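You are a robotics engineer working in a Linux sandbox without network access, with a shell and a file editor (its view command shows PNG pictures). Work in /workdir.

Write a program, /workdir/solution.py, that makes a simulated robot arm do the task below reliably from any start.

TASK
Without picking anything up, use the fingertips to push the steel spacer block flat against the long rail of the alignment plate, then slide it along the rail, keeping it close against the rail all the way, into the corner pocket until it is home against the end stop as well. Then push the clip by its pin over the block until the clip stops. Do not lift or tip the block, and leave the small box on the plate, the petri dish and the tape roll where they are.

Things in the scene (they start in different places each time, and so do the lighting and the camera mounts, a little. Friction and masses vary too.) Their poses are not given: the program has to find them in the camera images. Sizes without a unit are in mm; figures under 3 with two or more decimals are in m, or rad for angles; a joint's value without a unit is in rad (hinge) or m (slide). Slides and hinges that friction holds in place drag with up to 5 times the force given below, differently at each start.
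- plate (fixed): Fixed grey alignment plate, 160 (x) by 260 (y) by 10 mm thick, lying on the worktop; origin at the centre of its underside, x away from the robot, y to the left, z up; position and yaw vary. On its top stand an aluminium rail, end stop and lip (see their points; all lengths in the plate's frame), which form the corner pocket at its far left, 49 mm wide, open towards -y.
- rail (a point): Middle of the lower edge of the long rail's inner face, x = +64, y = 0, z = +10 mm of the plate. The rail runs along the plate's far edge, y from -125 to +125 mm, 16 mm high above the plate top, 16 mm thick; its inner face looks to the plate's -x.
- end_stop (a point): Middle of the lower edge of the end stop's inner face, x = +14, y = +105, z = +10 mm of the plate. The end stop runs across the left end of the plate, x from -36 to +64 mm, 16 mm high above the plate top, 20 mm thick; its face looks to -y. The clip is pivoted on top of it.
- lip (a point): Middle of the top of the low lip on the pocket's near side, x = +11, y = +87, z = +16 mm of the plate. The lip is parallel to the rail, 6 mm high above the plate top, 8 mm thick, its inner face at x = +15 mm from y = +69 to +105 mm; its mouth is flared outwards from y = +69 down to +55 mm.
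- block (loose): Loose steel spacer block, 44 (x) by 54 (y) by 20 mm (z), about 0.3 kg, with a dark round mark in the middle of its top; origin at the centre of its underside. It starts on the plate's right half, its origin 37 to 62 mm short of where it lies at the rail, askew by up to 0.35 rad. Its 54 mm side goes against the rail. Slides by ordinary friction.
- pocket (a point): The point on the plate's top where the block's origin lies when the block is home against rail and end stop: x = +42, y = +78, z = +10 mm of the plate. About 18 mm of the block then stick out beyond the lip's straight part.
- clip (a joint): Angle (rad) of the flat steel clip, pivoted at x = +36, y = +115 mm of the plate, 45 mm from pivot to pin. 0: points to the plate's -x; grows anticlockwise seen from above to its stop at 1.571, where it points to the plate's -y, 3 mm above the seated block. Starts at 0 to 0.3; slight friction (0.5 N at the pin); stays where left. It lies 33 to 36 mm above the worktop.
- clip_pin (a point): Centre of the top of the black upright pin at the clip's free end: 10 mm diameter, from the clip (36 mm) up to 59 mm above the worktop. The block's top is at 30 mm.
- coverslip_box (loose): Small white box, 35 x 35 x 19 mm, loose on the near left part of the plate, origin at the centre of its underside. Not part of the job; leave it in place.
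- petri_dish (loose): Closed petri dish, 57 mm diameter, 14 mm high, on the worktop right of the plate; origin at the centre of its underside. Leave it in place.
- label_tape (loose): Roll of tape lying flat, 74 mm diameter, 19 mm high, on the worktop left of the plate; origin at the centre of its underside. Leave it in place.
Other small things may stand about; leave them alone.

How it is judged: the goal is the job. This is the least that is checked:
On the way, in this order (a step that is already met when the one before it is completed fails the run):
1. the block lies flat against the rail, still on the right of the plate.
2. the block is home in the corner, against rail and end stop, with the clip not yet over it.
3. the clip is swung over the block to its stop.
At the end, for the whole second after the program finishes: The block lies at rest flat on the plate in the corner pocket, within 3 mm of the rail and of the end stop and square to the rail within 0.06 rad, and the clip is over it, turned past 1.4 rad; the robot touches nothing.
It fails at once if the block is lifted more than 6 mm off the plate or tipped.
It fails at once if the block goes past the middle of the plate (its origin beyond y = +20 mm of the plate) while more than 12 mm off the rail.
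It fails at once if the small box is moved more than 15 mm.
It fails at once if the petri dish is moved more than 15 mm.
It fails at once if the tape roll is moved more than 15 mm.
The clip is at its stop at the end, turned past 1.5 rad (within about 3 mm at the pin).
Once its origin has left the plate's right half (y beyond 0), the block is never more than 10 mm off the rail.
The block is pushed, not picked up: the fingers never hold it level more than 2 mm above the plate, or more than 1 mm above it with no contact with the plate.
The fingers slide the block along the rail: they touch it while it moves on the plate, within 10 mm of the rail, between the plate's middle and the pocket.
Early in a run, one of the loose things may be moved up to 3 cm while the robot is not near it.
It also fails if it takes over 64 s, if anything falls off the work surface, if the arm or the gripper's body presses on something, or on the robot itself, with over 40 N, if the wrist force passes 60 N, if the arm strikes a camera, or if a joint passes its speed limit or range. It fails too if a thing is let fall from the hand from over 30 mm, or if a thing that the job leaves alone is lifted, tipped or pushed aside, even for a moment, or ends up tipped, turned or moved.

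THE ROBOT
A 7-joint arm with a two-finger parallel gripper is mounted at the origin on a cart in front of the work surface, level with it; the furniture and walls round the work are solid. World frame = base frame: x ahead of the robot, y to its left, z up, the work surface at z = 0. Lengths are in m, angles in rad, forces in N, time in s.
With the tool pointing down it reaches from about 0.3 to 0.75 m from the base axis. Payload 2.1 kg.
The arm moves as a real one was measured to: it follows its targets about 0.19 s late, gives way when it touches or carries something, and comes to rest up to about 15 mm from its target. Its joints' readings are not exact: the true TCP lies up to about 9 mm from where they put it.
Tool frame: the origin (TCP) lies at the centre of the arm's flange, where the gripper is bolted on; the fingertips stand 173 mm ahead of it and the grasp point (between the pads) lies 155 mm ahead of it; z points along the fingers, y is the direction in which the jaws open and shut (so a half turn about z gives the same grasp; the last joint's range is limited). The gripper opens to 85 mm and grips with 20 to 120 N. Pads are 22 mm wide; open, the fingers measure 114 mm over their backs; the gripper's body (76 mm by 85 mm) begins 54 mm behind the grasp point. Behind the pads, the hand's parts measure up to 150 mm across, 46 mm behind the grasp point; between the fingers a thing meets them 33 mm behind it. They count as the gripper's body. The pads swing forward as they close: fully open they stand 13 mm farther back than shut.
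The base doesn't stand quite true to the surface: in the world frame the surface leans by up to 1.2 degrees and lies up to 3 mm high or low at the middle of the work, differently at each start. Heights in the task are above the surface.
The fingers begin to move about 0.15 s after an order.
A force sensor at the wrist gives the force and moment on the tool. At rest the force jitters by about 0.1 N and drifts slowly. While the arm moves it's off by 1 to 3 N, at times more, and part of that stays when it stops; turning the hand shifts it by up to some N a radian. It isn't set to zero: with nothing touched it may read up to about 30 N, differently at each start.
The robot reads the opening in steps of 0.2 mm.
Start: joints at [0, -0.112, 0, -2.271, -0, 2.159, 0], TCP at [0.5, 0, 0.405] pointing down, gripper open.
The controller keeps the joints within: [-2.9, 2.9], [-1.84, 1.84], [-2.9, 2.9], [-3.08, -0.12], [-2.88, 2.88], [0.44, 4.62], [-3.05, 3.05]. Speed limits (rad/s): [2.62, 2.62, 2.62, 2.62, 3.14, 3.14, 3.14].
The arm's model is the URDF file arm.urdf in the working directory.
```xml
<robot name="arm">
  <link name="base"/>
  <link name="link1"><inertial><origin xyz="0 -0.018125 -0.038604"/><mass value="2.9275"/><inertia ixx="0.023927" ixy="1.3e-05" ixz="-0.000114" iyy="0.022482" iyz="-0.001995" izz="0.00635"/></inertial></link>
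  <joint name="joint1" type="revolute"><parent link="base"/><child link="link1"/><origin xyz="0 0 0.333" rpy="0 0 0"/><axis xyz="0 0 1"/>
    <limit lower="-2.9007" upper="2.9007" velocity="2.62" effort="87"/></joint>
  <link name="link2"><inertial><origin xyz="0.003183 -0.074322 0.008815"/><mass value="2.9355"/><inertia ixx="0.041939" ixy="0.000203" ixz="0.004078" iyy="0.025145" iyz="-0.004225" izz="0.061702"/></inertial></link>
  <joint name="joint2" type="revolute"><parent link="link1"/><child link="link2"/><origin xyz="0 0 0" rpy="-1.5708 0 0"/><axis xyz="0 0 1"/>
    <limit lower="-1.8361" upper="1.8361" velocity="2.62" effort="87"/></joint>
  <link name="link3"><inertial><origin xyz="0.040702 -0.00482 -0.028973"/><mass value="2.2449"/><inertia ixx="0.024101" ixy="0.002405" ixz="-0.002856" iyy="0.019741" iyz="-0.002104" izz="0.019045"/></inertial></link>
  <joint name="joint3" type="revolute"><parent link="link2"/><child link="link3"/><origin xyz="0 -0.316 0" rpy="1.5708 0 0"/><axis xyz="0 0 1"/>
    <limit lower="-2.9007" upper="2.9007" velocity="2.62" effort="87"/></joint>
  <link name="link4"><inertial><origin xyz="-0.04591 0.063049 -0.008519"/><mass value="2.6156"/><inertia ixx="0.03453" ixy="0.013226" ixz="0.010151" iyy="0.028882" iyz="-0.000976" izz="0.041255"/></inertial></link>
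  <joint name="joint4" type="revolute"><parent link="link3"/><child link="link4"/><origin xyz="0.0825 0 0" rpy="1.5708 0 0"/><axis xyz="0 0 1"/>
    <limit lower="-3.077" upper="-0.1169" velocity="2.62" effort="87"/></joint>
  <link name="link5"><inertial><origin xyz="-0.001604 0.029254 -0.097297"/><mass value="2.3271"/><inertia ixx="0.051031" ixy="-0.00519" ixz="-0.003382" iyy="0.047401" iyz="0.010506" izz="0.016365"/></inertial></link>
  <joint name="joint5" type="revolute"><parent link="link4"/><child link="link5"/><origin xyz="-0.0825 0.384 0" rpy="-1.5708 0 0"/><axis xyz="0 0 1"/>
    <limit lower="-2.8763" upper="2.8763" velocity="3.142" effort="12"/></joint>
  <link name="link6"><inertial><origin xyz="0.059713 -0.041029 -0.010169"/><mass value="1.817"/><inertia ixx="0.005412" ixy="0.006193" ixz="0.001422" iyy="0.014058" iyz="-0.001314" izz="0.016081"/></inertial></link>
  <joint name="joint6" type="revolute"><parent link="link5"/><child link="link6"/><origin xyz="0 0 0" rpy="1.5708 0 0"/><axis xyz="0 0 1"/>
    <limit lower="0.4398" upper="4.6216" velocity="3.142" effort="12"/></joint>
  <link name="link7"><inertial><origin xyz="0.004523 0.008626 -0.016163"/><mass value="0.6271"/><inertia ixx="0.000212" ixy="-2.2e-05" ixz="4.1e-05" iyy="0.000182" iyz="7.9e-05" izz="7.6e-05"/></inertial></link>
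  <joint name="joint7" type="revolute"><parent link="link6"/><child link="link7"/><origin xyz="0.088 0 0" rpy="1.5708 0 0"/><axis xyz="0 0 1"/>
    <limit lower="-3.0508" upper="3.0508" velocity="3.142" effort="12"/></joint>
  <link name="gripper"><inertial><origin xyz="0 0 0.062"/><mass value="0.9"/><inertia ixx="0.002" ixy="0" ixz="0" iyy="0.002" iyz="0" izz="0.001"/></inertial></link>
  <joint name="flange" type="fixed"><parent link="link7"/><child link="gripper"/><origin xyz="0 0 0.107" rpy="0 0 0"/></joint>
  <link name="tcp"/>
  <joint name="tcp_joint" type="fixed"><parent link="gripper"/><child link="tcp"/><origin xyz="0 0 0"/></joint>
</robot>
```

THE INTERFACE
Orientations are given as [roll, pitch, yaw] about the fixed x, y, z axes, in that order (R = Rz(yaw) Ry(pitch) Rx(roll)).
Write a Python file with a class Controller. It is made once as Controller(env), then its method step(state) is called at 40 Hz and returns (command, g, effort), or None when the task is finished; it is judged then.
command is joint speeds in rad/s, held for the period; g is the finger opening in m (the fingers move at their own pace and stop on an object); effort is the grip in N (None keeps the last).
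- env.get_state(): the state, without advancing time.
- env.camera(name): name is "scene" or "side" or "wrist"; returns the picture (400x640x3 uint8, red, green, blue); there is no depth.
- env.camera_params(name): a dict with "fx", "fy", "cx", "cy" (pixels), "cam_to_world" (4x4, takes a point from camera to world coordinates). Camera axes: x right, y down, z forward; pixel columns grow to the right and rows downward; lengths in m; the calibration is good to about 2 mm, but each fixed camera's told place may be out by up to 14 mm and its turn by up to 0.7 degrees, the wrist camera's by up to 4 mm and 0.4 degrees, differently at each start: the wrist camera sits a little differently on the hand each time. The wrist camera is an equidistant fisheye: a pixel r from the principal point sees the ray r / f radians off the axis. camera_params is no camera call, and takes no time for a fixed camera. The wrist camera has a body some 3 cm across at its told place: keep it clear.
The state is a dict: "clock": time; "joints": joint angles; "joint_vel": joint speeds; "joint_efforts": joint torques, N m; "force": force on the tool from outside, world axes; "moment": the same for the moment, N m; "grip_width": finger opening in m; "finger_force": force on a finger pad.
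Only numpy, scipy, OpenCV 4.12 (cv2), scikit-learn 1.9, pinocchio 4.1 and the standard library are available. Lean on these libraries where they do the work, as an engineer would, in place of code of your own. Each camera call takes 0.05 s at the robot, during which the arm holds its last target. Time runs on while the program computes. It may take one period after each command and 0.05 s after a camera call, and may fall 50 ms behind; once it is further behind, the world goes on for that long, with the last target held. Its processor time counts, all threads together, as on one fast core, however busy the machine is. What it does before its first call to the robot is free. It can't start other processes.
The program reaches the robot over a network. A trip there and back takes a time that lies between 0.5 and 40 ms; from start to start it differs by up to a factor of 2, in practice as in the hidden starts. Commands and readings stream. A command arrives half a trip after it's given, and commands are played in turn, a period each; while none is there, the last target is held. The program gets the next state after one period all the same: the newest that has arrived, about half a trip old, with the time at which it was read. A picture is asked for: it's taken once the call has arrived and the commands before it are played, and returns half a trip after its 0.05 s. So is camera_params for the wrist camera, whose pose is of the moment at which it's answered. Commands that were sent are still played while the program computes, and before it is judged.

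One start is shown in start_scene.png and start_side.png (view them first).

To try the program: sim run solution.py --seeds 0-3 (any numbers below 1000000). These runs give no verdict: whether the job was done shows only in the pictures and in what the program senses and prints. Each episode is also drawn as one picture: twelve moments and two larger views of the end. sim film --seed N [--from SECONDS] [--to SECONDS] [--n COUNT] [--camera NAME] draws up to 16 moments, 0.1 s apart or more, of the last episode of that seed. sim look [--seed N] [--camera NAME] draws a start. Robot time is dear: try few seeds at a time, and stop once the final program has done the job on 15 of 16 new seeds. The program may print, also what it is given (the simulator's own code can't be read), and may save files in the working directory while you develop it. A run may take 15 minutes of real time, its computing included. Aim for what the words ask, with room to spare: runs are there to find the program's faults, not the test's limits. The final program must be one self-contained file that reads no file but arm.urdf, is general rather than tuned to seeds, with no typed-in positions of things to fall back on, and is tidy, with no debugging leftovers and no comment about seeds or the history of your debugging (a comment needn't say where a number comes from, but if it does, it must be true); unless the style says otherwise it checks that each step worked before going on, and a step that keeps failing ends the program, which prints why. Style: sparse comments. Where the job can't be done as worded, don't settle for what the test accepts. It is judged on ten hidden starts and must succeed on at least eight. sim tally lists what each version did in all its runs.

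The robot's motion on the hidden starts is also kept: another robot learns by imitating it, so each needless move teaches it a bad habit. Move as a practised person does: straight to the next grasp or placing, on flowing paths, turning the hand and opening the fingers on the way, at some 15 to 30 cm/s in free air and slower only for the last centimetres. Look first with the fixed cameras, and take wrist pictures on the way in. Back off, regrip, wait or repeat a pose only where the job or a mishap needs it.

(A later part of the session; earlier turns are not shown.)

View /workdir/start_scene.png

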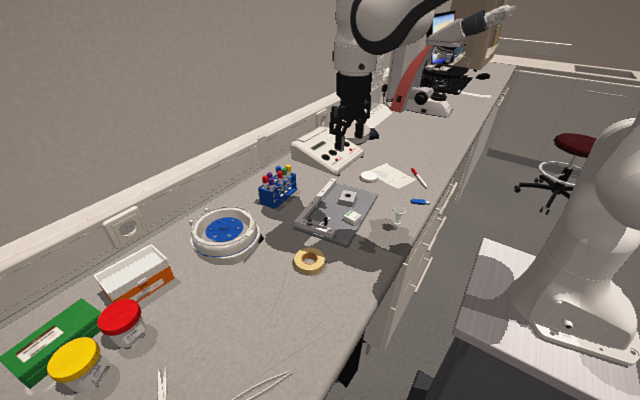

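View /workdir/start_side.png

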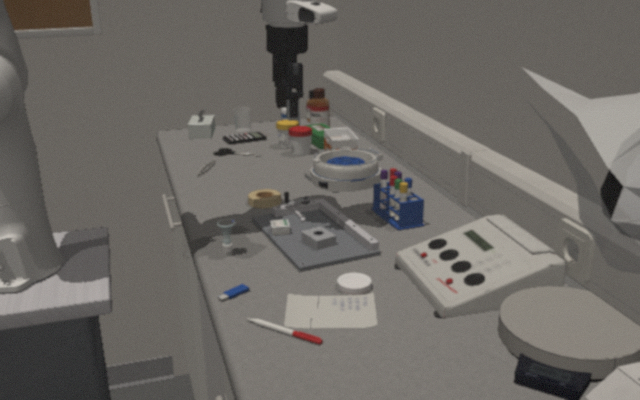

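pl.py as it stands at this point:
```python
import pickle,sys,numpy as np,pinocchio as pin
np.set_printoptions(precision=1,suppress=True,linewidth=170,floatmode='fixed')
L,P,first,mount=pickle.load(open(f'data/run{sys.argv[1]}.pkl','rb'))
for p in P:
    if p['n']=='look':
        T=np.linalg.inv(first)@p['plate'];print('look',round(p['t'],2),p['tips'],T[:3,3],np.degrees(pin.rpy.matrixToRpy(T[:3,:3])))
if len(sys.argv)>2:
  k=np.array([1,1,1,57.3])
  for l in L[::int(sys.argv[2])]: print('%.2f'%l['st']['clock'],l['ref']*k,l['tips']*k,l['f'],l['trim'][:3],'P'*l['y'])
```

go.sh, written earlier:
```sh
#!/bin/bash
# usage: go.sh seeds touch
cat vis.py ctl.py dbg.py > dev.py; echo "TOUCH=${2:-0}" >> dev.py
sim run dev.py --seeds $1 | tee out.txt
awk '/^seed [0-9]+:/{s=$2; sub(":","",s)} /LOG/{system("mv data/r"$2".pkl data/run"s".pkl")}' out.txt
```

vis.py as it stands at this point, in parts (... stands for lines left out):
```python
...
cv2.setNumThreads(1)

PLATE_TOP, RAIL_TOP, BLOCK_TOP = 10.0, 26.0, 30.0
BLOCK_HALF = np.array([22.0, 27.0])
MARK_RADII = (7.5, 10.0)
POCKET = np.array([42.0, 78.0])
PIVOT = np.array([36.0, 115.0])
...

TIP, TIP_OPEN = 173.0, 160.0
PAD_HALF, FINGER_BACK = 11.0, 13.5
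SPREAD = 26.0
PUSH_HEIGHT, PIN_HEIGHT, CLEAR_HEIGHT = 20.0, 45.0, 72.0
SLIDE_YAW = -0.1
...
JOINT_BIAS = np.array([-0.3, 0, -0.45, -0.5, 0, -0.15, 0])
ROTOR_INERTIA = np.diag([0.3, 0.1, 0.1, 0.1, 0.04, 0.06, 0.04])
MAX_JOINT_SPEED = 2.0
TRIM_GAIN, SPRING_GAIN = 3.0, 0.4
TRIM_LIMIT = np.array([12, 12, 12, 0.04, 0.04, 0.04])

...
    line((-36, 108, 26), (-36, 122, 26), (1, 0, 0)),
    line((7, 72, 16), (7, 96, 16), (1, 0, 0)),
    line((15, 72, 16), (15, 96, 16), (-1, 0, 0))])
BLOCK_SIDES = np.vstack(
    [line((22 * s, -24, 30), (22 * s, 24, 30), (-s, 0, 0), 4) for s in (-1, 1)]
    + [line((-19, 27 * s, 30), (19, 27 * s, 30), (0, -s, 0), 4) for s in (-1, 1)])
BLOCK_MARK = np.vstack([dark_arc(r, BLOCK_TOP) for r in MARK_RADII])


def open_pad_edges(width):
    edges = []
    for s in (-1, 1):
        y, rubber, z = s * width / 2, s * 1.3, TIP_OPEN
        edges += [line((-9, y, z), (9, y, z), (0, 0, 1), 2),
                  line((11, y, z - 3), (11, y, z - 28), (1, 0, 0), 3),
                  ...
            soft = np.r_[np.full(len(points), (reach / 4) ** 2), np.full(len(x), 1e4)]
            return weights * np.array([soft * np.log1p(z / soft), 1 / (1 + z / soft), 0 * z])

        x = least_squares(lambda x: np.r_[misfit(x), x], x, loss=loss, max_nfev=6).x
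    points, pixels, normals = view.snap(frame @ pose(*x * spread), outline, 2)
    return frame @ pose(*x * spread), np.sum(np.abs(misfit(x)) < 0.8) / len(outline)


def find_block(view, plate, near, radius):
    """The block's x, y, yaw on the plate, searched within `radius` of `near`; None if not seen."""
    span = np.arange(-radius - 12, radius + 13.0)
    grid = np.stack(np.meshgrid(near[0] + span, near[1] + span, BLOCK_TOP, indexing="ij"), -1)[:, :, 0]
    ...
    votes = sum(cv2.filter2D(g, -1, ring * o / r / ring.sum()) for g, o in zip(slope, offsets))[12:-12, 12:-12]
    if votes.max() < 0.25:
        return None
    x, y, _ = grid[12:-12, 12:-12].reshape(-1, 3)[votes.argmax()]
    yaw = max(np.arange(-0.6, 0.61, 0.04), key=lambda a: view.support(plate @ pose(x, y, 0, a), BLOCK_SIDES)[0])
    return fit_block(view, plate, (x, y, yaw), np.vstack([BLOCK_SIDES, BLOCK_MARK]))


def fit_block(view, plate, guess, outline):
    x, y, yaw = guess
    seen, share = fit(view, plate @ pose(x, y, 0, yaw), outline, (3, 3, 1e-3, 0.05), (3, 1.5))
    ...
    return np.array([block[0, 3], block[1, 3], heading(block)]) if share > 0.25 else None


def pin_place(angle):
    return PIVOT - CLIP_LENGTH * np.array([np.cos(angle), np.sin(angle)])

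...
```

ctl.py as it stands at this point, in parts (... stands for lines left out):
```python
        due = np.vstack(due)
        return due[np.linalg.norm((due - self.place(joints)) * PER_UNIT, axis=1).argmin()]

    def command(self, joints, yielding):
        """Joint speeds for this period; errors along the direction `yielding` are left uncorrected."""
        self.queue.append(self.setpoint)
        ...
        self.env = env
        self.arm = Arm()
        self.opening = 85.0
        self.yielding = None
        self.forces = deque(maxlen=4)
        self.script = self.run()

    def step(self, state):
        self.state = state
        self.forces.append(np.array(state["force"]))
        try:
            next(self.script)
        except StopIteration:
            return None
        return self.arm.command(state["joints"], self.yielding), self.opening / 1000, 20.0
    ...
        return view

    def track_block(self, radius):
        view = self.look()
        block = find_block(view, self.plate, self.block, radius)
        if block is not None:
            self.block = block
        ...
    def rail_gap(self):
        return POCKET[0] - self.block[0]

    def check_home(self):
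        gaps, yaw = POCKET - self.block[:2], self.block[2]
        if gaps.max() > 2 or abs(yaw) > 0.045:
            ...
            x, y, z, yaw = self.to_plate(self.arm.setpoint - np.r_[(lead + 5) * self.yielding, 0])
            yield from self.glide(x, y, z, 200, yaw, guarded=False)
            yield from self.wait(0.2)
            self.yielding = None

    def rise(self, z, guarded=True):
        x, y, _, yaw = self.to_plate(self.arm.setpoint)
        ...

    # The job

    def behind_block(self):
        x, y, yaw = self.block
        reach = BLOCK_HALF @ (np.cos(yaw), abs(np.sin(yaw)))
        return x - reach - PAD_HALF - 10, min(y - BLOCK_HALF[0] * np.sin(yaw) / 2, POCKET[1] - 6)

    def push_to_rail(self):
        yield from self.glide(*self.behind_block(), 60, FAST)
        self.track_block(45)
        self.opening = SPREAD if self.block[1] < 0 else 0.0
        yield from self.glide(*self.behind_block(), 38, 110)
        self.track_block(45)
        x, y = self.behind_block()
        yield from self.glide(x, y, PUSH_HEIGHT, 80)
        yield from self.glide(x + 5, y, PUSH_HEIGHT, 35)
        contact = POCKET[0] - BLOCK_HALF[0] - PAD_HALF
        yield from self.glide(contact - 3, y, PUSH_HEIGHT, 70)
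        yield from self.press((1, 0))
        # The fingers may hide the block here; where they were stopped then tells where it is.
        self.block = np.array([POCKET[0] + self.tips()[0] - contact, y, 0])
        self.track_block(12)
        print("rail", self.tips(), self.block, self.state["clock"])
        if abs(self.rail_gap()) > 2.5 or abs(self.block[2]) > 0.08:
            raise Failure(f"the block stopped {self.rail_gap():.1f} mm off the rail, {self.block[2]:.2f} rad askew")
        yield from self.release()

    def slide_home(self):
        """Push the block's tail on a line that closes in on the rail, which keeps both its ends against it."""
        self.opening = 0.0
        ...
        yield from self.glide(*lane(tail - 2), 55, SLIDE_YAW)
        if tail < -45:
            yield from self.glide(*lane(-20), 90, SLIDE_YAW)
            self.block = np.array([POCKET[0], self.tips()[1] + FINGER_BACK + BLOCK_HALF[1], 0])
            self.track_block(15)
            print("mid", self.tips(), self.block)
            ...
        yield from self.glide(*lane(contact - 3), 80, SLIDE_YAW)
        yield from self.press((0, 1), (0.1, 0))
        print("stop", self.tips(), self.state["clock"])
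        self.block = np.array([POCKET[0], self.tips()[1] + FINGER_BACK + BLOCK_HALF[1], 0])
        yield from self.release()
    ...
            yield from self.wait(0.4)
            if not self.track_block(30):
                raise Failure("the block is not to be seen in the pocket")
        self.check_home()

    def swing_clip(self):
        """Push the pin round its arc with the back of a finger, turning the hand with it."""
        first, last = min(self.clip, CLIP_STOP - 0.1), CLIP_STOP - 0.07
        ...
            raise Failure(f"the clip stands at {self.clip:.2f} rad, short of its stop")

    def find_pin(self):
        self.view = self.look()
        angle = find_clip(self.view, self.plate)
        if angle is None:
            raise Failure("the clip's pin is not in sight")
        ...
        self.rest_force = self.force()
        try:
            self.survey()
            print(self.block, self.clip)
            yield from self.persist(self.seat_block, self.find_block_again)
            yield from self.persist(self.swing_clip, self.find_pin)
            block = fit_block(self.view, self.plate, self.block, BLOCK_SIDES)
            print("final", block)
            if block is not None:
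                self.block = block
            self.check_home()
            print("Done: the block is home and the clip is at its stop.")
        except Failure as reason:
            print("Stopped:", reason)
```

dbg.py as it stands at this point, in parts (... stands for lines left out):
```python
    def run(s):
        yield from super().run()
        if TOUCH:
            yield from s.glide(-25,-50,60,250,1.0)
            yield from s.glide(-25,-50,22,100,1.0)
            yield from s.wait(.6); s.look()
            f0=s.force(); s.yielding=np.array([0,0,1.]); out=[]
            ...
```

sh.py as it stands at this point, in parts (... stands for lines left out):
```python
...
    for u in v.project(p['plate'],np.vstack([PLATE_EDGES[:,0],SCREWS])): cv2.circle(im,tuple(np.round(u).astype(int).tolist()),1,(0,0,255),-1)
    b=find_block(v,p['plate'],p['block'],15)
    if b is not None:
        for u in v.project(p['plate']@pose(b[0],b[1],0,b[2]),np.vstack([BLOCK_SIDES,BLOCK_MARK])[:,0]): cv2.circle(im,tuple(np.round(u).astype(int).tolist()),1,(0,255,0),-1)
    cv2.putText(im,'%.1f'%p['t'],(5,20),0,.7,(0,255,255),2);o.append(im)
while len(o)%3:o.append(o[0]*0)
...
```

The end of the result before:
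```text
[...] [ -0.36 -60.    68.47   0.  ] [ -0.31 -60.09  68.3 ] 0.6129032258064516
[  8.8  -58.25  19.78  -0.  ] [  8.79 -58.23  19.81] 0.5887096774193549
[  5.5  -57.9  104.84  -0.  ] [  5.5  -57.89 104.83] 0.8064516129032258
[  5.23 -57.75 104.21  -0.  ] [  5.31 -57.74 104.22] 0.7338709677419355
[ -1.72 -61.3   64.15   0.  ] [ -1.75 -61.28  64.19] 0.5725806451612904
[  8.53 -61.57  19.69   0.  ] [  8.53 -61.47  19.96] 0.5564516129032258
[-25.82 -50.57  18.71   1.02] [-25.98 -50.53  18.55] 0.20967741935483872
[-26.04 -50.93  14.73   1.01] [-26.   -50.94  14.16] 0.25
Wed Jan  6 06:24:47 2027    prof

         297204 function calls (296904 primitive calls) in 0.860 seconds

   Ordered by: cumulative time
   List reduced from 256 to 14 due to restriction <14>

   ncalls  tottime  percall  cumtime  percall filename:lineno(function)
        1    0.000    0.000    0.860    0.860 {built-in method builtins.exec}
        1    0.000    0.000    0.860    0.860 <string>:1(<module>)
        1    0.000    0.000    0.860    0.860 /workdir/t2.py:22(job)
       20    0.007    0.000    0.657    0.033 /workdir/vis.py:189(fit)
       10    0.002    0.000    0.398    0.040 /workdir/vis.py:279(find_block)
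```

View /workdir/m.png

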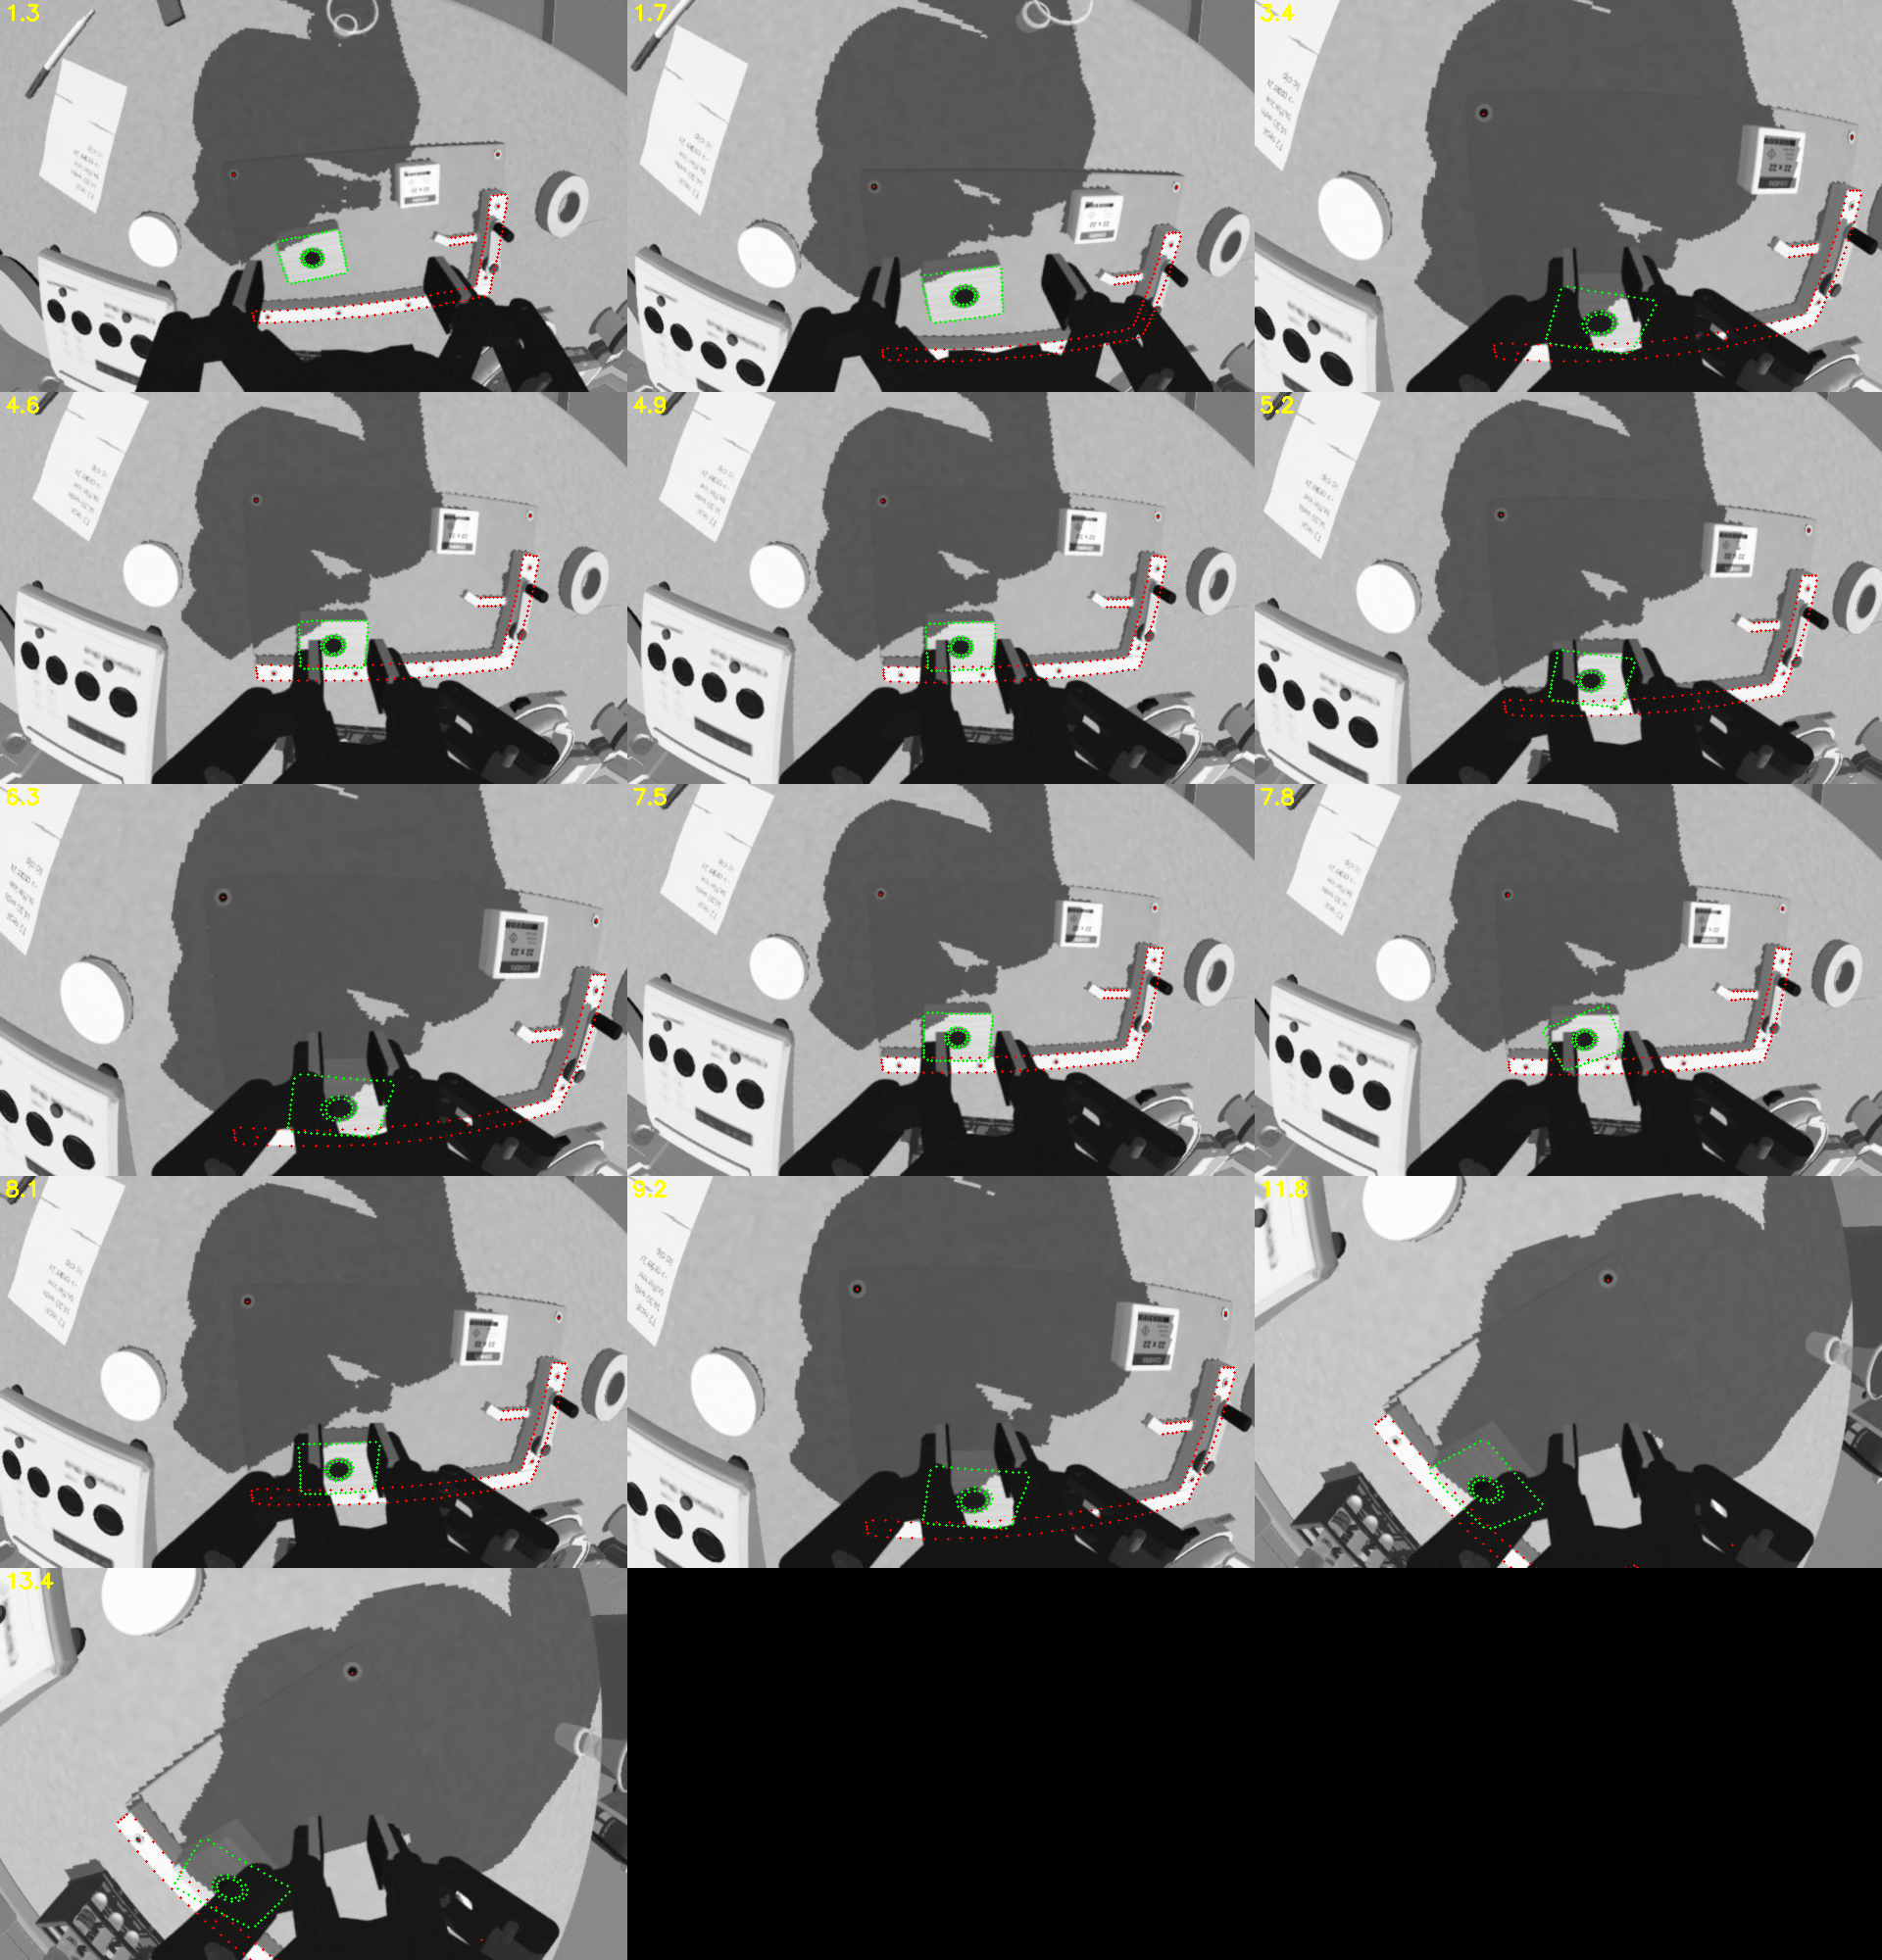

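```bash
cd /workdir; python3 - <<'E'
import re
s=open('vis.py').read()
def rep(a,b):
    global s
    assert a in s,a
    s=s.replace(a,b)
a=s.index('BLOCK_SIDES = ');b=s.index('BLOCK_MARK = ');s=s[:a]+s[b:]
a=s.index('    x, y, _ = grid[12:-12');b=s.index('def pin_place')
s=s[:a]+'''    x, y, _ = grid[12:-12, 12:-12].reshape(-1, 3)[votes.argmax()]
    seen, share = fit(view, plate @ pose(x, y), BLOCK_MARK, (3, 3), (2,))
    return (np.linalg.inv(plate) @ seen)[:2, 3] if share > 0.3 else None


'''+s[b:]
rep("The block's x, y, yaw on the plate, searched within","The block's x, y on the plate, from its round mark, searched within")
rep("y, rubber, z = s * width / 2,","y, rubber, z = s * (width / 2 + 0.9),")
rep("SPREAD = 26.0","SPREAD = 24.0")
rep("BLOCK_HALF = np.array([22.0, 27.0])","BLOCK_HALF = np.array([22.0, 27.0])\nBLOCK_REACH = 31.0  # from its centre towards the robot, when most askew")
rep("TRIM_GAIN, SPRING_GAIN = 3.0, 0.4","TRIM_GAIN, SPRING_GAIN = 1.5, 0.5")
rep("max_nfev=6","max_nfev=4")
open('vis.py','w').write(s)

s=open('ctl.py').read()
a=s.index('    def command(');b=s.index('class Controller')
s=s[:a]+'''    def advance(self):
        """Plan one period on: the wanted joints, and the lead that the arm's springs need to follow them."""
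        self.queue.append(self.setpoint)
        self.sent.append(self.window @ np.array(self.queue))
        self.lean = 0.92 * self.lean
        J = pin.computeFrameJacobian(self.model, self.data, self.wanted, self.tcp, pin.LOCAL_WORLD_ALIGNED)
        lever = pin.skew(TIP * self.tool(self.wanted)[:3, 2])
        self.inverse = np.linalg.pinv(np.vstack([1000 * J[:3] - lever @ J[3:], J[3:]]))
        speed = self.inverse @ (self.error(self.sent[-1], self.wanted) - self.lean) / DT
        torque = ((pin.crba(self.model, self.data, self.wanted) + ROTOR_INERTIA) @ (speed - self.speed) / DT
                  + (JOINT_DAMPER + J.T @ TOOL_DAMPER @ J) @ speed
                  + JOINT_FRICTION * np.tanh(speed / 0.015) + JOINT_BIAS)
        self.lead = np.linalg.solve(JOINT_SPRING + J.T @ TOOL_SPRING @ J, torque)
        self.wanted, self.speed = self.wanted + speed * DT, speed

    def correct(self, joints, yielding):
        """Feed back the fingertips' error, except along the direction `yielding`."""
        error = self.error(self.due(joints), joints) - self.lean
        if yielding is not None:
            error[:3] -= yielding * (error[:3] @ yielding)
            error[3:] = 0
        self.trim = np.clip(self.trim + TRIM_GAIN * DT * error, -TRIM_LIMIT, TRIM_LIMIT)
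        self.correction += 0.4 * (self.trim + SPRING_GAIN * error - self.correction)

    def command(self):
        step = 0.6 * (self.wanted + self.lead + self.inverse @ self.correction - self.target)
        step /= max(1, np.abs(step).max() / (MAX_JOINT_SPEED * DT))
        self.target = self.target + step
        return step / DT


'''+s[b:]
a=s.index('        try:\n            next(self.script)');b=s.index('    # Sensing')
s=s[:a]+'''        # A picture holds the target for a moment. The plan makes that time up, so that the hand flows on.
        behind = state["clock"] - self.plan_clock > 1.2 * DT
        for _ in range(2 if behind else 1):
            self.plan_clock += DT
            if not next(self.script, True) is None:
                return None
            self.arm.advance()
        if behind:
            self.settled = state["clock"] + 0.15
        if state["clock"] > self.settled:
            self.arm.correct(state["joints"], self.yielding)
        return self.arm.command(), self.opening / 1000, 20.0

'''+s[b:]
rep("not next(self.script, True) is None","next(self.script, True)")
rep("        self.yielding = None\n        self.forces","        self.yielding = None\n        self.plan_clock = self.settled = np.inf\n        self.forces")
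rep('''            print(self.block, self.clip)
''','''            print(self.block, self.clip)
            yield
            self.plan_clock = self.settled = self.state["clock"]
''')
a=s.index('    def check_home');b=s.index('    # Moving');s=s[:a]+s[b:]
a=s.index('    def behind_block');b=s.index('    def slide_home')
s=s[:a]+'''    def behind_block(self):
        return self.block[0] - BLOCK_REACH - PAD_HALF - 7, min(self.block[1], POCKET[1] - 6)

    def push_to_rail(self):
        """Two fingertips, set apart, square the block as they push it."""
        yield from self.glide(*self.behind_block(), 65, FAST)
        yield from self.glide(*self.behind_block(), 42, 130)
        self.track_block(45)
        self.opening = SPREAD if self.block[1] < 0 else 0.0
        x, y = self.behind_block()
        yield from self.glide(x, y, 40, 130)
        yield from self.glide(x, y, PUSH_HEIGHT, 70)
        yield from self.glide(x + 6, y, PUSH_HEIGHT, 40)
        contact = POCKET[0] - BLOCK_HALF[0] - PAD_HALF
        yield from self.glide(contact - 3, y, PUSH_HEIGHT, 75)
        yield from self.press((1, 0))
        # Should the fingers hide the mark, the place where they were stopped tells where the block is.
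        self.block = np.array([POCKET[0] + self.tips()[0] - contact, y])
        print("rail", self.tips(), self.state["clock"])
        yield from self.release()
        seen = self.track_block(12)
        print(seen, self.block)
        if abs(self.rail_gap()) > 2:
            raise Failure(f"the block stopped {self.rail_gap():.1f} mm off the rail")

'''+s[b:]
rep("FINGER_BACK + BLOCK_HALF[1], 0])","FINGER_BACK + BLOCK_HALF[1]])")
rep('''        self.check_home()

''','''        gaps = POCKET - self.block
        if np.abs(gaps).max() > 1.5:
            raise Failure(f"the block is {gaps[0]:.1f} mm off the rail and {gaps[1]:.1f} mm off the end stop")

''')
a=s.index('            block = fit_block');b=s.index('            print("Done');s=s[:a]+s[b:]
rep('''        self.view = self.look()
        angle = find_clip(self.view, self.plate)''','''        view = self.look()
        angle = find_clip(view, self.plate)''')
open('ctl.py','w').write(s)
s=open('dbg.py').read()
rep("-25,-50,60,250,1.0","0,-30,60,150");rep("-25,-50,22,100,1.0","0,-30,22,80")
open('dbg.py','w').write(s)
s=open('sh.py').read()
rep("pose(b[0],b[1],0,b[2]),np.vstack([BLOCK_SIDES,BLOCK_MARK])","pose(b[0],b[1]),BLOCK_MARK")
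open('sh.py','w').write(s)
E
./go.sh 0-1 1;python3 pl.py 1 4 | head -130
```

```text
seed 0: ran (15.96 s, 0.21 s of it while the program computed)
  peaks (forces smoothed over 0.04 s; joint_speed as a share of its limit): {'wrist_N': 7.56, 'joint_speed': 0.47}
  printed:
    [  4.86 -59.79] 0.10999999999999999
    rail [ 10.78 -60.38  19.83  -0.  ] 2.9417
    True [ 41.78 -62.15]
    mid [ 36.83 -43.59  20.52  -0.1 ] [42.25 -2.69]
    stop [44.46 37.72 19.46 -0.1 ] 6.2917
    home True [43.34 42.15 51.03 -0.08] [42.22 77.94]
    clip [20.12 68.27 44.54  1.48] 9.5417
    angle 1.565 [13.61 73.78 86.75  1.5 ]
    Done: the block is home and the clip is at its stop.
    touch [[11.5, 2.9], [11.5, 2.9], [11.5, 3.4], [11.5, 3.4], [11.5, 3.8], [11.5, 4.5], [11.5, 5.0]]
    [  1.91 -31.14  11.62   0.  ]
    LOG 2200129126
seed 1: ran (16.52 s, 0.2 s of it while the program computed)
  peaks (forces smoothed over 0.04 s; joint_speed as a share of its limit): {'wrist_N': 7.14, 'joint_speed': 0.46}
  printed:
    [-12.11 -67.64] 0.22999999999999995
    rail [ 10.73 -67.92  19.96   0.  ] 3.1167
    True [ 42.02 -65.25]
    mid [ 36.94 -43.97  20.45  -0.1 ] [42.09 -4.38]
    stop [43.73 39.16 19.9  -0.1 ] 6.5333
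    home True [43.46 44.13 51.91 -0.08] [42.54 77.89]
    clip [19.89 70.69 44.63  1.5 ] 9.7917
    angle 1.565 [14.49 72.44 85.91  1.5 ]
    Done: the block is home and the clip is at its stop.
    touch [[7.5, 2.2], [7.5, 2.5], [7.5, 3.0], [7.5, 3.3], [7.4, 3.7], [7.4, 4.3], [7.4, 4.9]]
    [  0.69 -30.87   7.69  -0.  ]
    LOG 169951628
seed 0 drawn, picture: /workdir/pics/film_12_0.png
seed 1 drawn, picture: /workdir/pics/film_12_1.png
2 run
look 1.15 [-58.3 -62.6  86.1  -0.0] [-0.5 -0.0 -1.2] [0.2 0.2 0.1]
look 3.42 [ 10.0 -67.6  18.3   0.0] [-0.5 -0.2  0.9] [0.1 0.3 0.0]
look 5.15 [ 36.9 -44.0  20.4  -0.1] [-0.0  0.2  0.9] [0.0 0.2 0.0]
look 7.31 [43.5 44.1 51.9 -0.1] [0.0 0.3 0.5] [ 0.1  0.2 -0.0]
look 10.69 [14.5 72.4 85.9  1.5] [ 1.5 -0.7  1.0] [ 0.1  0.2 -0.1]
look 12.84 [  1.2 -31.5  21.9  -0.0] [0.0 0.2 0.9] [-0.0  0.1 -0.1]
look 14.91 [  0.7 -30.9   7.7  -0.0] [0.1 0.2 0.7] [0.1 0.1 0.0]
0.00 [-41.0 -21.9 226.8 -14.5] [-41.0 -21.9 226.8 -14.5] [0.0 0.0 0.0] [0.0 0.0 0.0] 
0.38 [-41.2 -22.3 225.5 -14.4] [-41.0 -21.9 226.8 -14.5] [-0.1 -0.0 -0.1] [ 0.0 -0.0 -0.0] 
0.47 [-42.3 -24.8 216.4 -13.5] [-40.9 -22.7 226.2 -14.4] [0.4 0.3 1.1] [-0.0  0.0 -0.0] 
0.57 [-44.8 -30.4 196.7 -11.8] [-41.0 -24.8 219.7 -13.8] [1.2 1.7 3.6] [-0.1  0.1 -0.1] 
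0.68 [-47.7 -37.1 172.9  -9.6] [-43.1 -29.9 201.0 -12.2] [-0.5  1.2  0.3] [-0.3  0.2 -0.1] 
0.78 [-50.7 -43.9 148.9  -7.5] [-46.9 -37.0 175.0 -10.1] [ 0.6  1.0 -2.2] [-0.5  0.2 -0.1] 
0.88 [-53.7 -50.7 124.9  -5.4] [-50.7 -44.2 149.4  -7.9] [ 0.1  0.2 -0.0] [-0.5  0.3 -0.1] 
0.97 [-56.6 -57.5 101.0  -3.2] [-53.7 -51.3 125.5  -5.7] [ 1.7 -0.2 -0.5] [-0.5  0.3 -0.2] 
1.07 [-59.3 -63.5  78.1  -1.3] [-56.4 -58.2 102.2  -3.4] [-0.2  1.5  0.9] [-0.6  0.5 -0.2] 
1.24 [-60.7 -66.9  57.0  -0.2] [-60.3 -66.9  66.9  -0.5] [ 0.5  0.3 -0.8] [-0.6  0.6 -0.2] 
1.34 [-61.0 -67.3  39.3  -0.0] [-61.8 -68.5  52.0   0.3] [ 1.5  0.4 -0.0] [-0.6  0.6 -0.2] 
1.44 [-61.1 -67.4  31.0  -0.0] [-60.8 -68.7  42.5   0.3] [ 2.7  1.1 -0.3] [-0.6  0.6 -0.2] 
1.54 [-60.7 -67.4  24.4   0.0] [-60.2 -68.8  33.6   0.3] [1.2 1.1 0.5] [-0.8  0.8 -0.2] 
1.64 [-58.6 -67.4  20.8   0.0] [-60.5 -68.9  25.3   0.3] [ 0.7  2.1 -0.5] [-0.9  1.0 -0.2] 
1.74 [-54.1 -67.4  20.0   0.0] [-60.3 -68.7  19.3   0.4] [ 0.2  1.1 -0.8] [-0.8  1.2 -0.1] 
1.84 [-47.6 -67.4  20.0   0.0] [-56.7 -68.8  17.6   0.3] [0.7 1.0 1.0] [-0.8  1.5  0.3] 
1.94 [-40.3 -67.4  20.0   0.0] [-49.8 -68.6  18.2   0.1] [ 2.2  1.4 -0.3] [-0.8  1.6  0.6] 
2.04 [-32.9 -67.4  20.0   0.0] [-42.0 -68.1  19.2   0.1] [0.1 0.7 0.0] [-0.9  1.8  0.8] 
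2.14 [-25.5 -67.4  20.0   0.0] [-34.9 -67.8  19.6   0.1] [ 0.9  1.9 -0.4] [-0.9  1.9  0.9] 
2.24 [-18.1 -67.4  20.0   0.0] [-27.8 -67.8  19.6   0.1] [ 1.7  1.1 -0.0] [-0.9  1.9  0.9] 
2.34 [-10.7 -67.4  20.0   0.0] [-20.6 -67.9  19.6   0.1] [0.4 1.3 0.6] [-0.9  2.0  1.0] 
2.44 [ -3.3 -67.4  20.0   0.0] [-13.2 -68.1  19.7   0.1] [-0.1  0.6  0.4] [-0.9  2.1  1.0] P
2.54 [  3.3 -67.4  20.0   0.0] [ -5.9 -68.1  19.7   0.1] [0.4 1.3 0.2] [-0.9  2.2  1.1] P
2.64 [  7.9 -67.4  20.0   0.0] [  1.1 -68.1  19.8   0.1] [1.3 1.0 0.7] [-0.9  2.3  1.1] P
2.74 [ 10.9 -67.4  20.0   0.0] [  6.3 -68.0  19.8   0.1] [0.5 0.5 1.0] [-1.0  2.4  1.1] P
2.84 [ 13.7 -67.4  20.0   0.0] [  9.3 -68.0  19.8   0.1] [0.7 0.8 0.4] [-1.0  2.5  1.2] P
2.94 [ 16.5 -67.4  20.0   0.0] [ 10.7 -68.0  19.8   0.1] [-2.5  0.8  2.6] [-1.0  2.6  1.2] P
3.04 [ 19.3 -67.4  20.0   0.0] [ 10.7 -68.0  19.9   0.1] [-3.0  0.8  2.2] [-1.0  2.7  1.2] P
3.14 [ 21.9 -67.4  20.0   0.0] [ 10.8 -67.9  20.0   0.0] [-3.9  1.0  2.6] [-1.1  2.8  1.2] P
3.24 [ 20.8 -67.4  20.0   0.0] [ 10.8 -67.8  20.1  -0.0] [-4.7  1.0  2.5] [-1.1  2.9  1.2] P
3.34 [ 13.2 -67.4  20.0   0.0] [ 10.5 -67.8  20.1  -0.0] [-0.4  0.3  0.6] [-1.1  2.9  1.2] P
3.55 [  6.1 -67.6  17.8   0.1] [  3.7 -66.5  18.3   0.1] [ 0.8  1.2 -0.4] [-1.1  3.0  1.2] 
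3.65 [  4.1 -79.5  19.1  -0.6] [  0.7 -65.8  18.5   0.1] [ 0.4  1.1 -0.5] [-1.1  3.0  1.2] 
3.75 [  2.1 -93.9  20.6  -1.5] [  1.3 -69.1  19.4  -0.2] [ 2.7  2.9 -0.2] [-1.1  3.0  1.2] 
3.85 [   1.7 -107.6   21.9   -2.4] [  1.4 -83.3  21.5  -1.2] [ 1.9  2.0 -1.0] [-0.7  2.6  1.0] 
3.95 [   7.7 -115.4   22.3   -3.5] [   0.9 -102.1   23.1   -2.3] [-1.5 -0.2 -2.4] [-0.6  2.6  0.7] 
4.05 [  19.7 -117.2   21.8   -4.6] [   4.8 -115.4   23.4   -3.4] [-0.1 -0.1  0.6] [-0.5  2.7  0.5] 
4.15 [  29.8 -115.9   21.1   -5.4] [  16.7 -118.9   22.5   -4.4] [ 0.8 -1.0  0.8] [-0.5  3.0  0.4] 
4.25 [  33.6 -111.7   20.5   -5.7] [  29.9 -116.4   20.9   -5.2] [ 1.7 -1.0 -0.3] [-0.5  3.1  0.4] 
4.35 [  34.1 -104.9   20.1   -5.7] [  36.1 -110.9   19.4   -5.6] [ 2.3 -0.2  0.8] [-0.8  3.1  0.5] 
4.45 [ 34.6 -96.5  20.0  -5.7] [  35.9 -103.7   18.5   -5.7] [ 0.2 -1.0  0.4] [-1.1  3.1  0.7] 
4.55 [ 35.3 -87.5  20.0  -5.7] [ 34.9 -96.0  18.7  -5.8] [ 1.6 -0.6  0.5] [-1.2  3.1  0.9] 
4.65 [ 35.9 -78.5  20.0  -5.7] [ 34.3 -87.8  19.4  -5.8] [ 1.2 -1.2  0.3] [-1.1  3.1  1.1] 
4.75 [ 36.5 -69.5  20.0  -5.7] [ 34.4 -79.2  20.2  -5.8] [ 1.0 -0.1  0.5] [-0.9  3.1  1.1] 
4.85 [ 37.1 -60.5  20.0  -5.7] [ 35.1 -70.3  20.8  -5.8] [ 1.1 -0.1  0.3] [-0.7  3.1  1.0] 
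4.95 [ 37.8 -51.5  20.0  -5.7] [ 36.2 -61.1  20.8  -5.8] [-0.3 -0.7 -0.1] [-0.5  3.2  0.9] 
5.05 [ 38.4 -42.5  20.0  -5.7] [ 37.2 -52.1  20.7  -5.7] [-1.1 -0.4  0.8] [-0.5  3.2  0.7] 
5.15 [ 38.6 -33.9  19.9  -5.7] [ 36.9 -44.0  20.4  -5.7] [-0.4 -1.0  1.6] [-0.3  3.3  0.7] 
5.31 [ 39.7 -18.7  19.9  -5.7] [ 37.2 -31.0  20.5  -5.7] [-0.6  0.0  0.7] [-0.3  3.3  0.7] 
5.41 [ 40.3 -10.6  19.9  -5.7] [ 37.5 -23.9  20.4  -5.8] [-1.2 -1.4  0.4] [-0.3  3.3  0.7] 
5.51 [40.9 -2.8 19.9 -5.7] [ 37.9 -15.3  20.4  -5.8] [-0.3 -0.8  1.0] [-0.1  3.4  0.6] 
5.61 [41.5  5.1 20.0 -5.7] [38.8 -5.5 20.2 -5.8] [-0.3  0.1  0.6] [0.2 3.5 0.5] 
5.71 [42.1 12.9 20.0 -5.7] [40.0  3.9 20.0 -5.7] [-0.7 -0.4 -0.7] [0.4 3.5 0.5] 
5.81 [42.7 20.8 20.0 -5.7] [41.1 12.4 19.9 -5.7] [-0.7 -0.3  0.3] [0.6 3.5 0.5] 
5.91 [43.3 28.3 20.0 -5.7] [41.9 20.1 19.8 -5.7] [-0.6  0.5  0.0] [0.7 3.6 0.5] P
6.01 [43.8 34.3 20.0 -5.7] [42.7 27.4 19.9 -5.8] [-0.3 -0.1  0.7] [0.8 3.6 0.6] P
6.11 [44.1 38.0 20.0 -5.7] [43.3 33.8 19.9 -5.8] [0.1 0.9 0.4] [0.9 3.6 0.6] P
6.21 [44.4 40.8 20.0 -5.7] [43.6 37.8 19.9 -5.8] [-0.1  0.2  0.7] [0.9 3.6 0.6] P
6.31 [44.7 43.6 20.0 -5.7] [43.7 38.9 19.9 -5.8] [-1.0 -2.9  0.6] [1.0 3.6 0.6] P
6.41 [45.0 46.4 20.0 -5.7] [43.7 39.0 19.9 -5.9] [-1.6 -3.4  0.6] [1.1 3.7 0.6] P
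6.51 [45.3 49.2 20.0 -5.7] [43.7 39.1 19.9 -6.0] [-1.7 -4.9  0.7] [1.3 3.7 0.6] P
6.61 [45.5 50.8 20.0 -5.7] [43.7 39.3 19.9 -6.0] [-2.1 -5.9  0.8] [1.5 3.8 0.6] P
6.71 [45.7 46.0 20.0 -5.7] [43.7 39.1 19.9 -6.1] [-2.5 -5.1  1.3] [1.7 3.8 0.7] P
6.81 [45.7 37.7 20.0 -5.7] [43.8 37.8 20.0 -6.1] [ 0.5  1.2 -0.7] [2.0 3.9 0.7] P
6.91 [45.7 34.3 21.0 -5.7] [45.4 34.7 20.7 -5.9] [ 0.2  0.2 -0.2] [2.1 4.1 0.6] 
7.01 [45.7 34.3 28.1 -5.7] [46.9 33.5 21.7 -5.7] [ 0.7  0.0 -0.3] [2.0 4.2 0.6] 
7.11 [44.1 36.9 41.6 -5.4] [48.5 34.8 26.0 -5.6] [ 0.7  1.9 -0.9] [1.7 4.1 0.6] 
7.21 [38.5 46.0 53.9 -4.3] [48.2 36.5 37.8 -5.4] [ 0.8 -0.4 -1.3] [1.2 3.9 0.5] 
7.31 [29.9 59.8 63.4 -2.6] [43.5 44.1 51.9 -4.7] [ 0.6 -1.5  0.9] [0.7 3.6 0.4] 
7.47 [16.0 82.3 73.4  0.8] [28.5 67.0 66.2 -2.3] [1.4 0.2 2.1] [0.7 3.6 0.4] 
7.57 [ 6.2 98.1 74.6  4.5] [19.2 80.0 71.5 -0.2] [ 0.3 -0.3  0.2] [0.7 3.6 0.4] 
7.67 [ -3.6 114.0  73.2   8.7] [ 8.7 95.3 73.5  3.5] [ 0.4 -1.7  0.5] [0.7 3.5 0.6] 
7.77 [-10.9 125.8  69.2  11.9] [ -1.5 112.1  72.5   7.9] [ 1.1 -0.1  1.6] [0.6 3.4 0.7] 
7.87 [-13.6 130.2  61.0  13.1] [ -9.7 126.4  69.9  11.6] [0.1 3.2 0.7] [0.5 3.3 0.8] 
7.97 [-13.7 130.1  51.5  13.2] [-13.1 132.8  63.2  13.3] [2.0 3.1 1.2] [0.5 2.9 0.6] 
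8.07 [-13.2 127.8  46.1  13.2] [-13.0 132.2  53.2  13.4] [ 1.3  3.7 -0.2] [0.5 2.6 0.6] 
8.17 [-12.6 123.5  45.0  14.5] [-13.0 128.9  45.1  13.2] [ 2.0  1.6 -0.9] [0.5 2.3 0.7] 
8.27 [-12.4 118.0  45.0  19.0] [-12.5 123.9  42.6  13.9] [ 1.7  2.0 -0.5] [0.5 2.3 1.0] 
8.37 [-12.3 112.0  45.0  25.9] [-12.0 118.4  42.8  17.7] [-0.1  3.1  0.8] [0.4 2.4 1.3] 
8.47 [-11.5 105.9  45.0  33.2] [-11.8 113.5  42.9  24.5] [ 1.1  3.2 -1.1] [0.4 2.3 1.6] 
8.57 [-10.0 100.0  45.0  40.5] [-11.4 108.4  43.1  32.0] [ 1.5  4.3 -1.5] [0.3 2.2 1.9] 
8.67 [-7.7 94.2 45.0 47.8] [-10.8 103.1  43.2  39.4] [ 1.4  5.5 -1.6] [0.4 2.0 2.2] 
8.77 [-4.7 88.9 45.0 55.0] [-9.4 97.5 43.4 46.5] [ 2.5  4.9 -1.0] [0.6 1.8 2.5] 
8.87 [-1.1 83.9 45.0 62.3] [-6.8 91.7 43.6 53.6] [ 1.1  5.0 -1.2] [0.8 1.6 2.7] 
8.97 [ 3.2 79.5 45.0 69.6] [-3.1 86.0 43.7 60.7] [ 1.3  5.5 -1.2] [1.0 1.6 2.9] 
9.07 [ 7.9 75.6 45.0 76.8] [ 1.1 80.9 43.7 67.8] [ 1.6  6.6 -1.2] [1.1 1.5 3.1] P
9.17 [12.6 72.8 45.0 82.8] [ 5.7 76.5 43.7 75.0] [ 1.1  6.9 -1.1] [1.1 1.6 3.3] P
9.27 [16.4 71.6 45.0 85.6] [10.2 73.1 43.8 81.5] [ 1.3  7.5 -1.2] [1.0 1.6 3.4] P
9.37 [19.3 71.4 45.0 86.0] [13.9 71.3 43.8 85.1] [ 0.8  6.3 -0.8] [1.0 1.7 3.6] P
9.47 [22.1 71.4 45.0 86.0] [16.9 70.8 44.1 85.7] [ 0.9  7.4 -0.9] [1.0 1.8 3.8] P
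9.57 [24.9 71.4 45.0 86.0] [19.7 70.7 44.6 85.7] [ 0.2  7.2 -0.2] [1.0 1.9 3.9] P
9.67 [27.7 71.4 45.0 86.0] [19.8 70.6 44.4 85.7] [-2.1  7.2  1.3] [1.0 2.0 3.9] P
9.77 [30.5 71.4 45.0 86.0] [19.9 70.7 44.6 85.7] [-2.6  6.7  0.8] [0.9 2.1 4.0] P
9.87 [32.1 71.4 45.0 86.0] [20.0 70.6 44.6 85.7] [-4.2  6.8  1.7] [0.9 2.3 4.1] P
9.97 [27.0 71.4 45.0 86.0] [20.0 70.6 44.7 85.7] [-4.5  7.1  1.1] [0.9 2.4 4.1] P
10.07 [18.5 71.4 45.0 86.0] [19.1 70.7 45.0 85.7] [ 3.0  7.5 -0.6] [0.9 2.5 4.1] P
10.17 [15.0 71.4 46.0 86.0] [16.5 71.3 46.5 85.7] [1.9 7.9 1.1] [0.9 2.5 4.0] 
10.27 [14.9 71.4 53.1 86.0] [14.0 71.8 48.0 85.8] [ 1.7  7.2 -0.2] [1.0 2.5 3.9] 
10.37 [14.9 71.4 67.3 86.0] [15.2 72.3 53.1 85.7] [ 2.4  7.2 -0.8] [1.0 2.4 3.9] 
10.47 [14.9 71.4 78.6 86.0] [15.1 72.4 65.4 85.8] [ 2.1  7.1 -0.3] [1.0 2.3 3.9] 
10.57 [14.9 71.4 81.9 86.0] [15.6 71.9 79.9 85.8] [2.3 7.7 0.6] [1.0 2.2 3.9] 
10.67 [14.9 71.4 82.0 86.0] [16.1 71.3 86.1 85.8] [2.1 7.5 1.4] [0.8 2.1 3.5] 
10.89 [12.9 69.7 80.9 83.7] [14.2 72.5 85.3 85.9] [2.3 7.7 0.0] [0.8 2.1 3.3] 
10.99 [11.4 58.2 78.5 74.1] [14.1 72.0 85.1 85.3] [2.6 8.1 0.7] [0.8 2.1 3.3] 
11.09 [10.1 48.7 76.5 66.1] [12.7 65.9 83.6 79.1] [1.2 7.2 1.3] [0.8 2.1 3.3] 
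11.19 [ 8.9 39.2 74.5 58.1] [11.1 54.0 80.4 69.3] [2.0 7.2 1.4] [0.7 1.8 2.8] 
11.29 [ 7.7 29.6 72.5 50.0] [ 9.7 41.3 76.7 60.1] [2.9 6.6 0.7] [0.7 1.8 2.5] 
11.39 [ 6.5 20.1 70.5 42.0] [ 8.7 29.9 73.3 51.6] [ 3.4  3.8 -1.4] [0.5 1.9 2.3] 
11.49 [ 5.2 10.5 68.5 34.0] [ 7.8 20.2 70.5 43.4] [ 3.0  3.6 -0.8] [0.3 2.0 2.3] 
11.59 [ 4.0  1.0 66.5 26.0] [ 6.7 11.4 68.4 35.1] [ 1.3  4.0 -0.1] [0.1 2.1 2.4] 
11.69 [ 2.8 -8.5 64.5 18.0] [ 5.6  2.7 66.8 27.0] [ 1.9  3.0 -1.0] [-0.1  2.0  2.4] 
11.79 [  1.5 -18.0  62.5  10.1] [ 4.3 -6.5 65.4 19.0] [3.4 2.7 0.3] [-0.3  1.9  2.4] 
11.89 [  0.5 -25.8  59.4   3.5] [  2.7 -16.1  63.7  11.2] [1.4 2.9 1.9] [-0.4  1.9  2.2] 
11.99 [  0.1 -29.5  53.7   0.4] [  1.1 -25.0  61.1   4.2] [ 2.0 -1.2  0.4] [-0.5  1.9  2.1] 
12.09 [ -0.0 -30.0  46.0   0.0] [  0.3 -30.1  56.1   0.4] [ 2.0  0.1 -0.4] [-0.6  2.0  1.9] 
12.19 [ -0.0 -30.0  38.0   0.0] [  0.3 -30.8  48.3  -0.2] [0.6 1.6 1.2] [-0.6  2.1  1.9] 
12.29 [ -0.0 -30.0  30.2   0.0] [  0.2 -30.7  39.8  -0.2] [1.5 0.6 0.6] [-0.7  2.2  1.9] 
12.39 [ -0.0 -30.0  24.4   0.0] [ -0.0 -30.6  31.6  -0.2] [1.7 0.2 0.1] [-0.7  2.3  1.9] 
12.49 [ -0.0 -30.0  22.2   0.0] [ -0.2 -30.6  25.0  -0.2] [0.6 0.9 0.3] [-0.7  2.4  1.9] 
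12.59 [  0.0 -30.0  22.0   0.0] [ -0.4 -30.5  22.0  -0.2] [ 1.5  1.3 -0.1] [-0.7  2.5  1.9] 
12.69 [  0.0 -30.0  22.0   0.0] [ -0.4 -30.5  21.9  -0.2] [0.9 1.1 0.6] [-0.7  2.6  1.9] 
12.79 [  0.0 -30.0  22.0   0.0] [ -0.4 -30.5  21.9  -0.2] [1.0 1.0 0.3] [-0.6  2.7  1.9] 
12.96 [  1.5 -31.0  21.9  -0.0] [  1.2 -31.4  21.9  -0.2] [1.2 0.8 0.5] [-0.6  2.7  1.9] P
```

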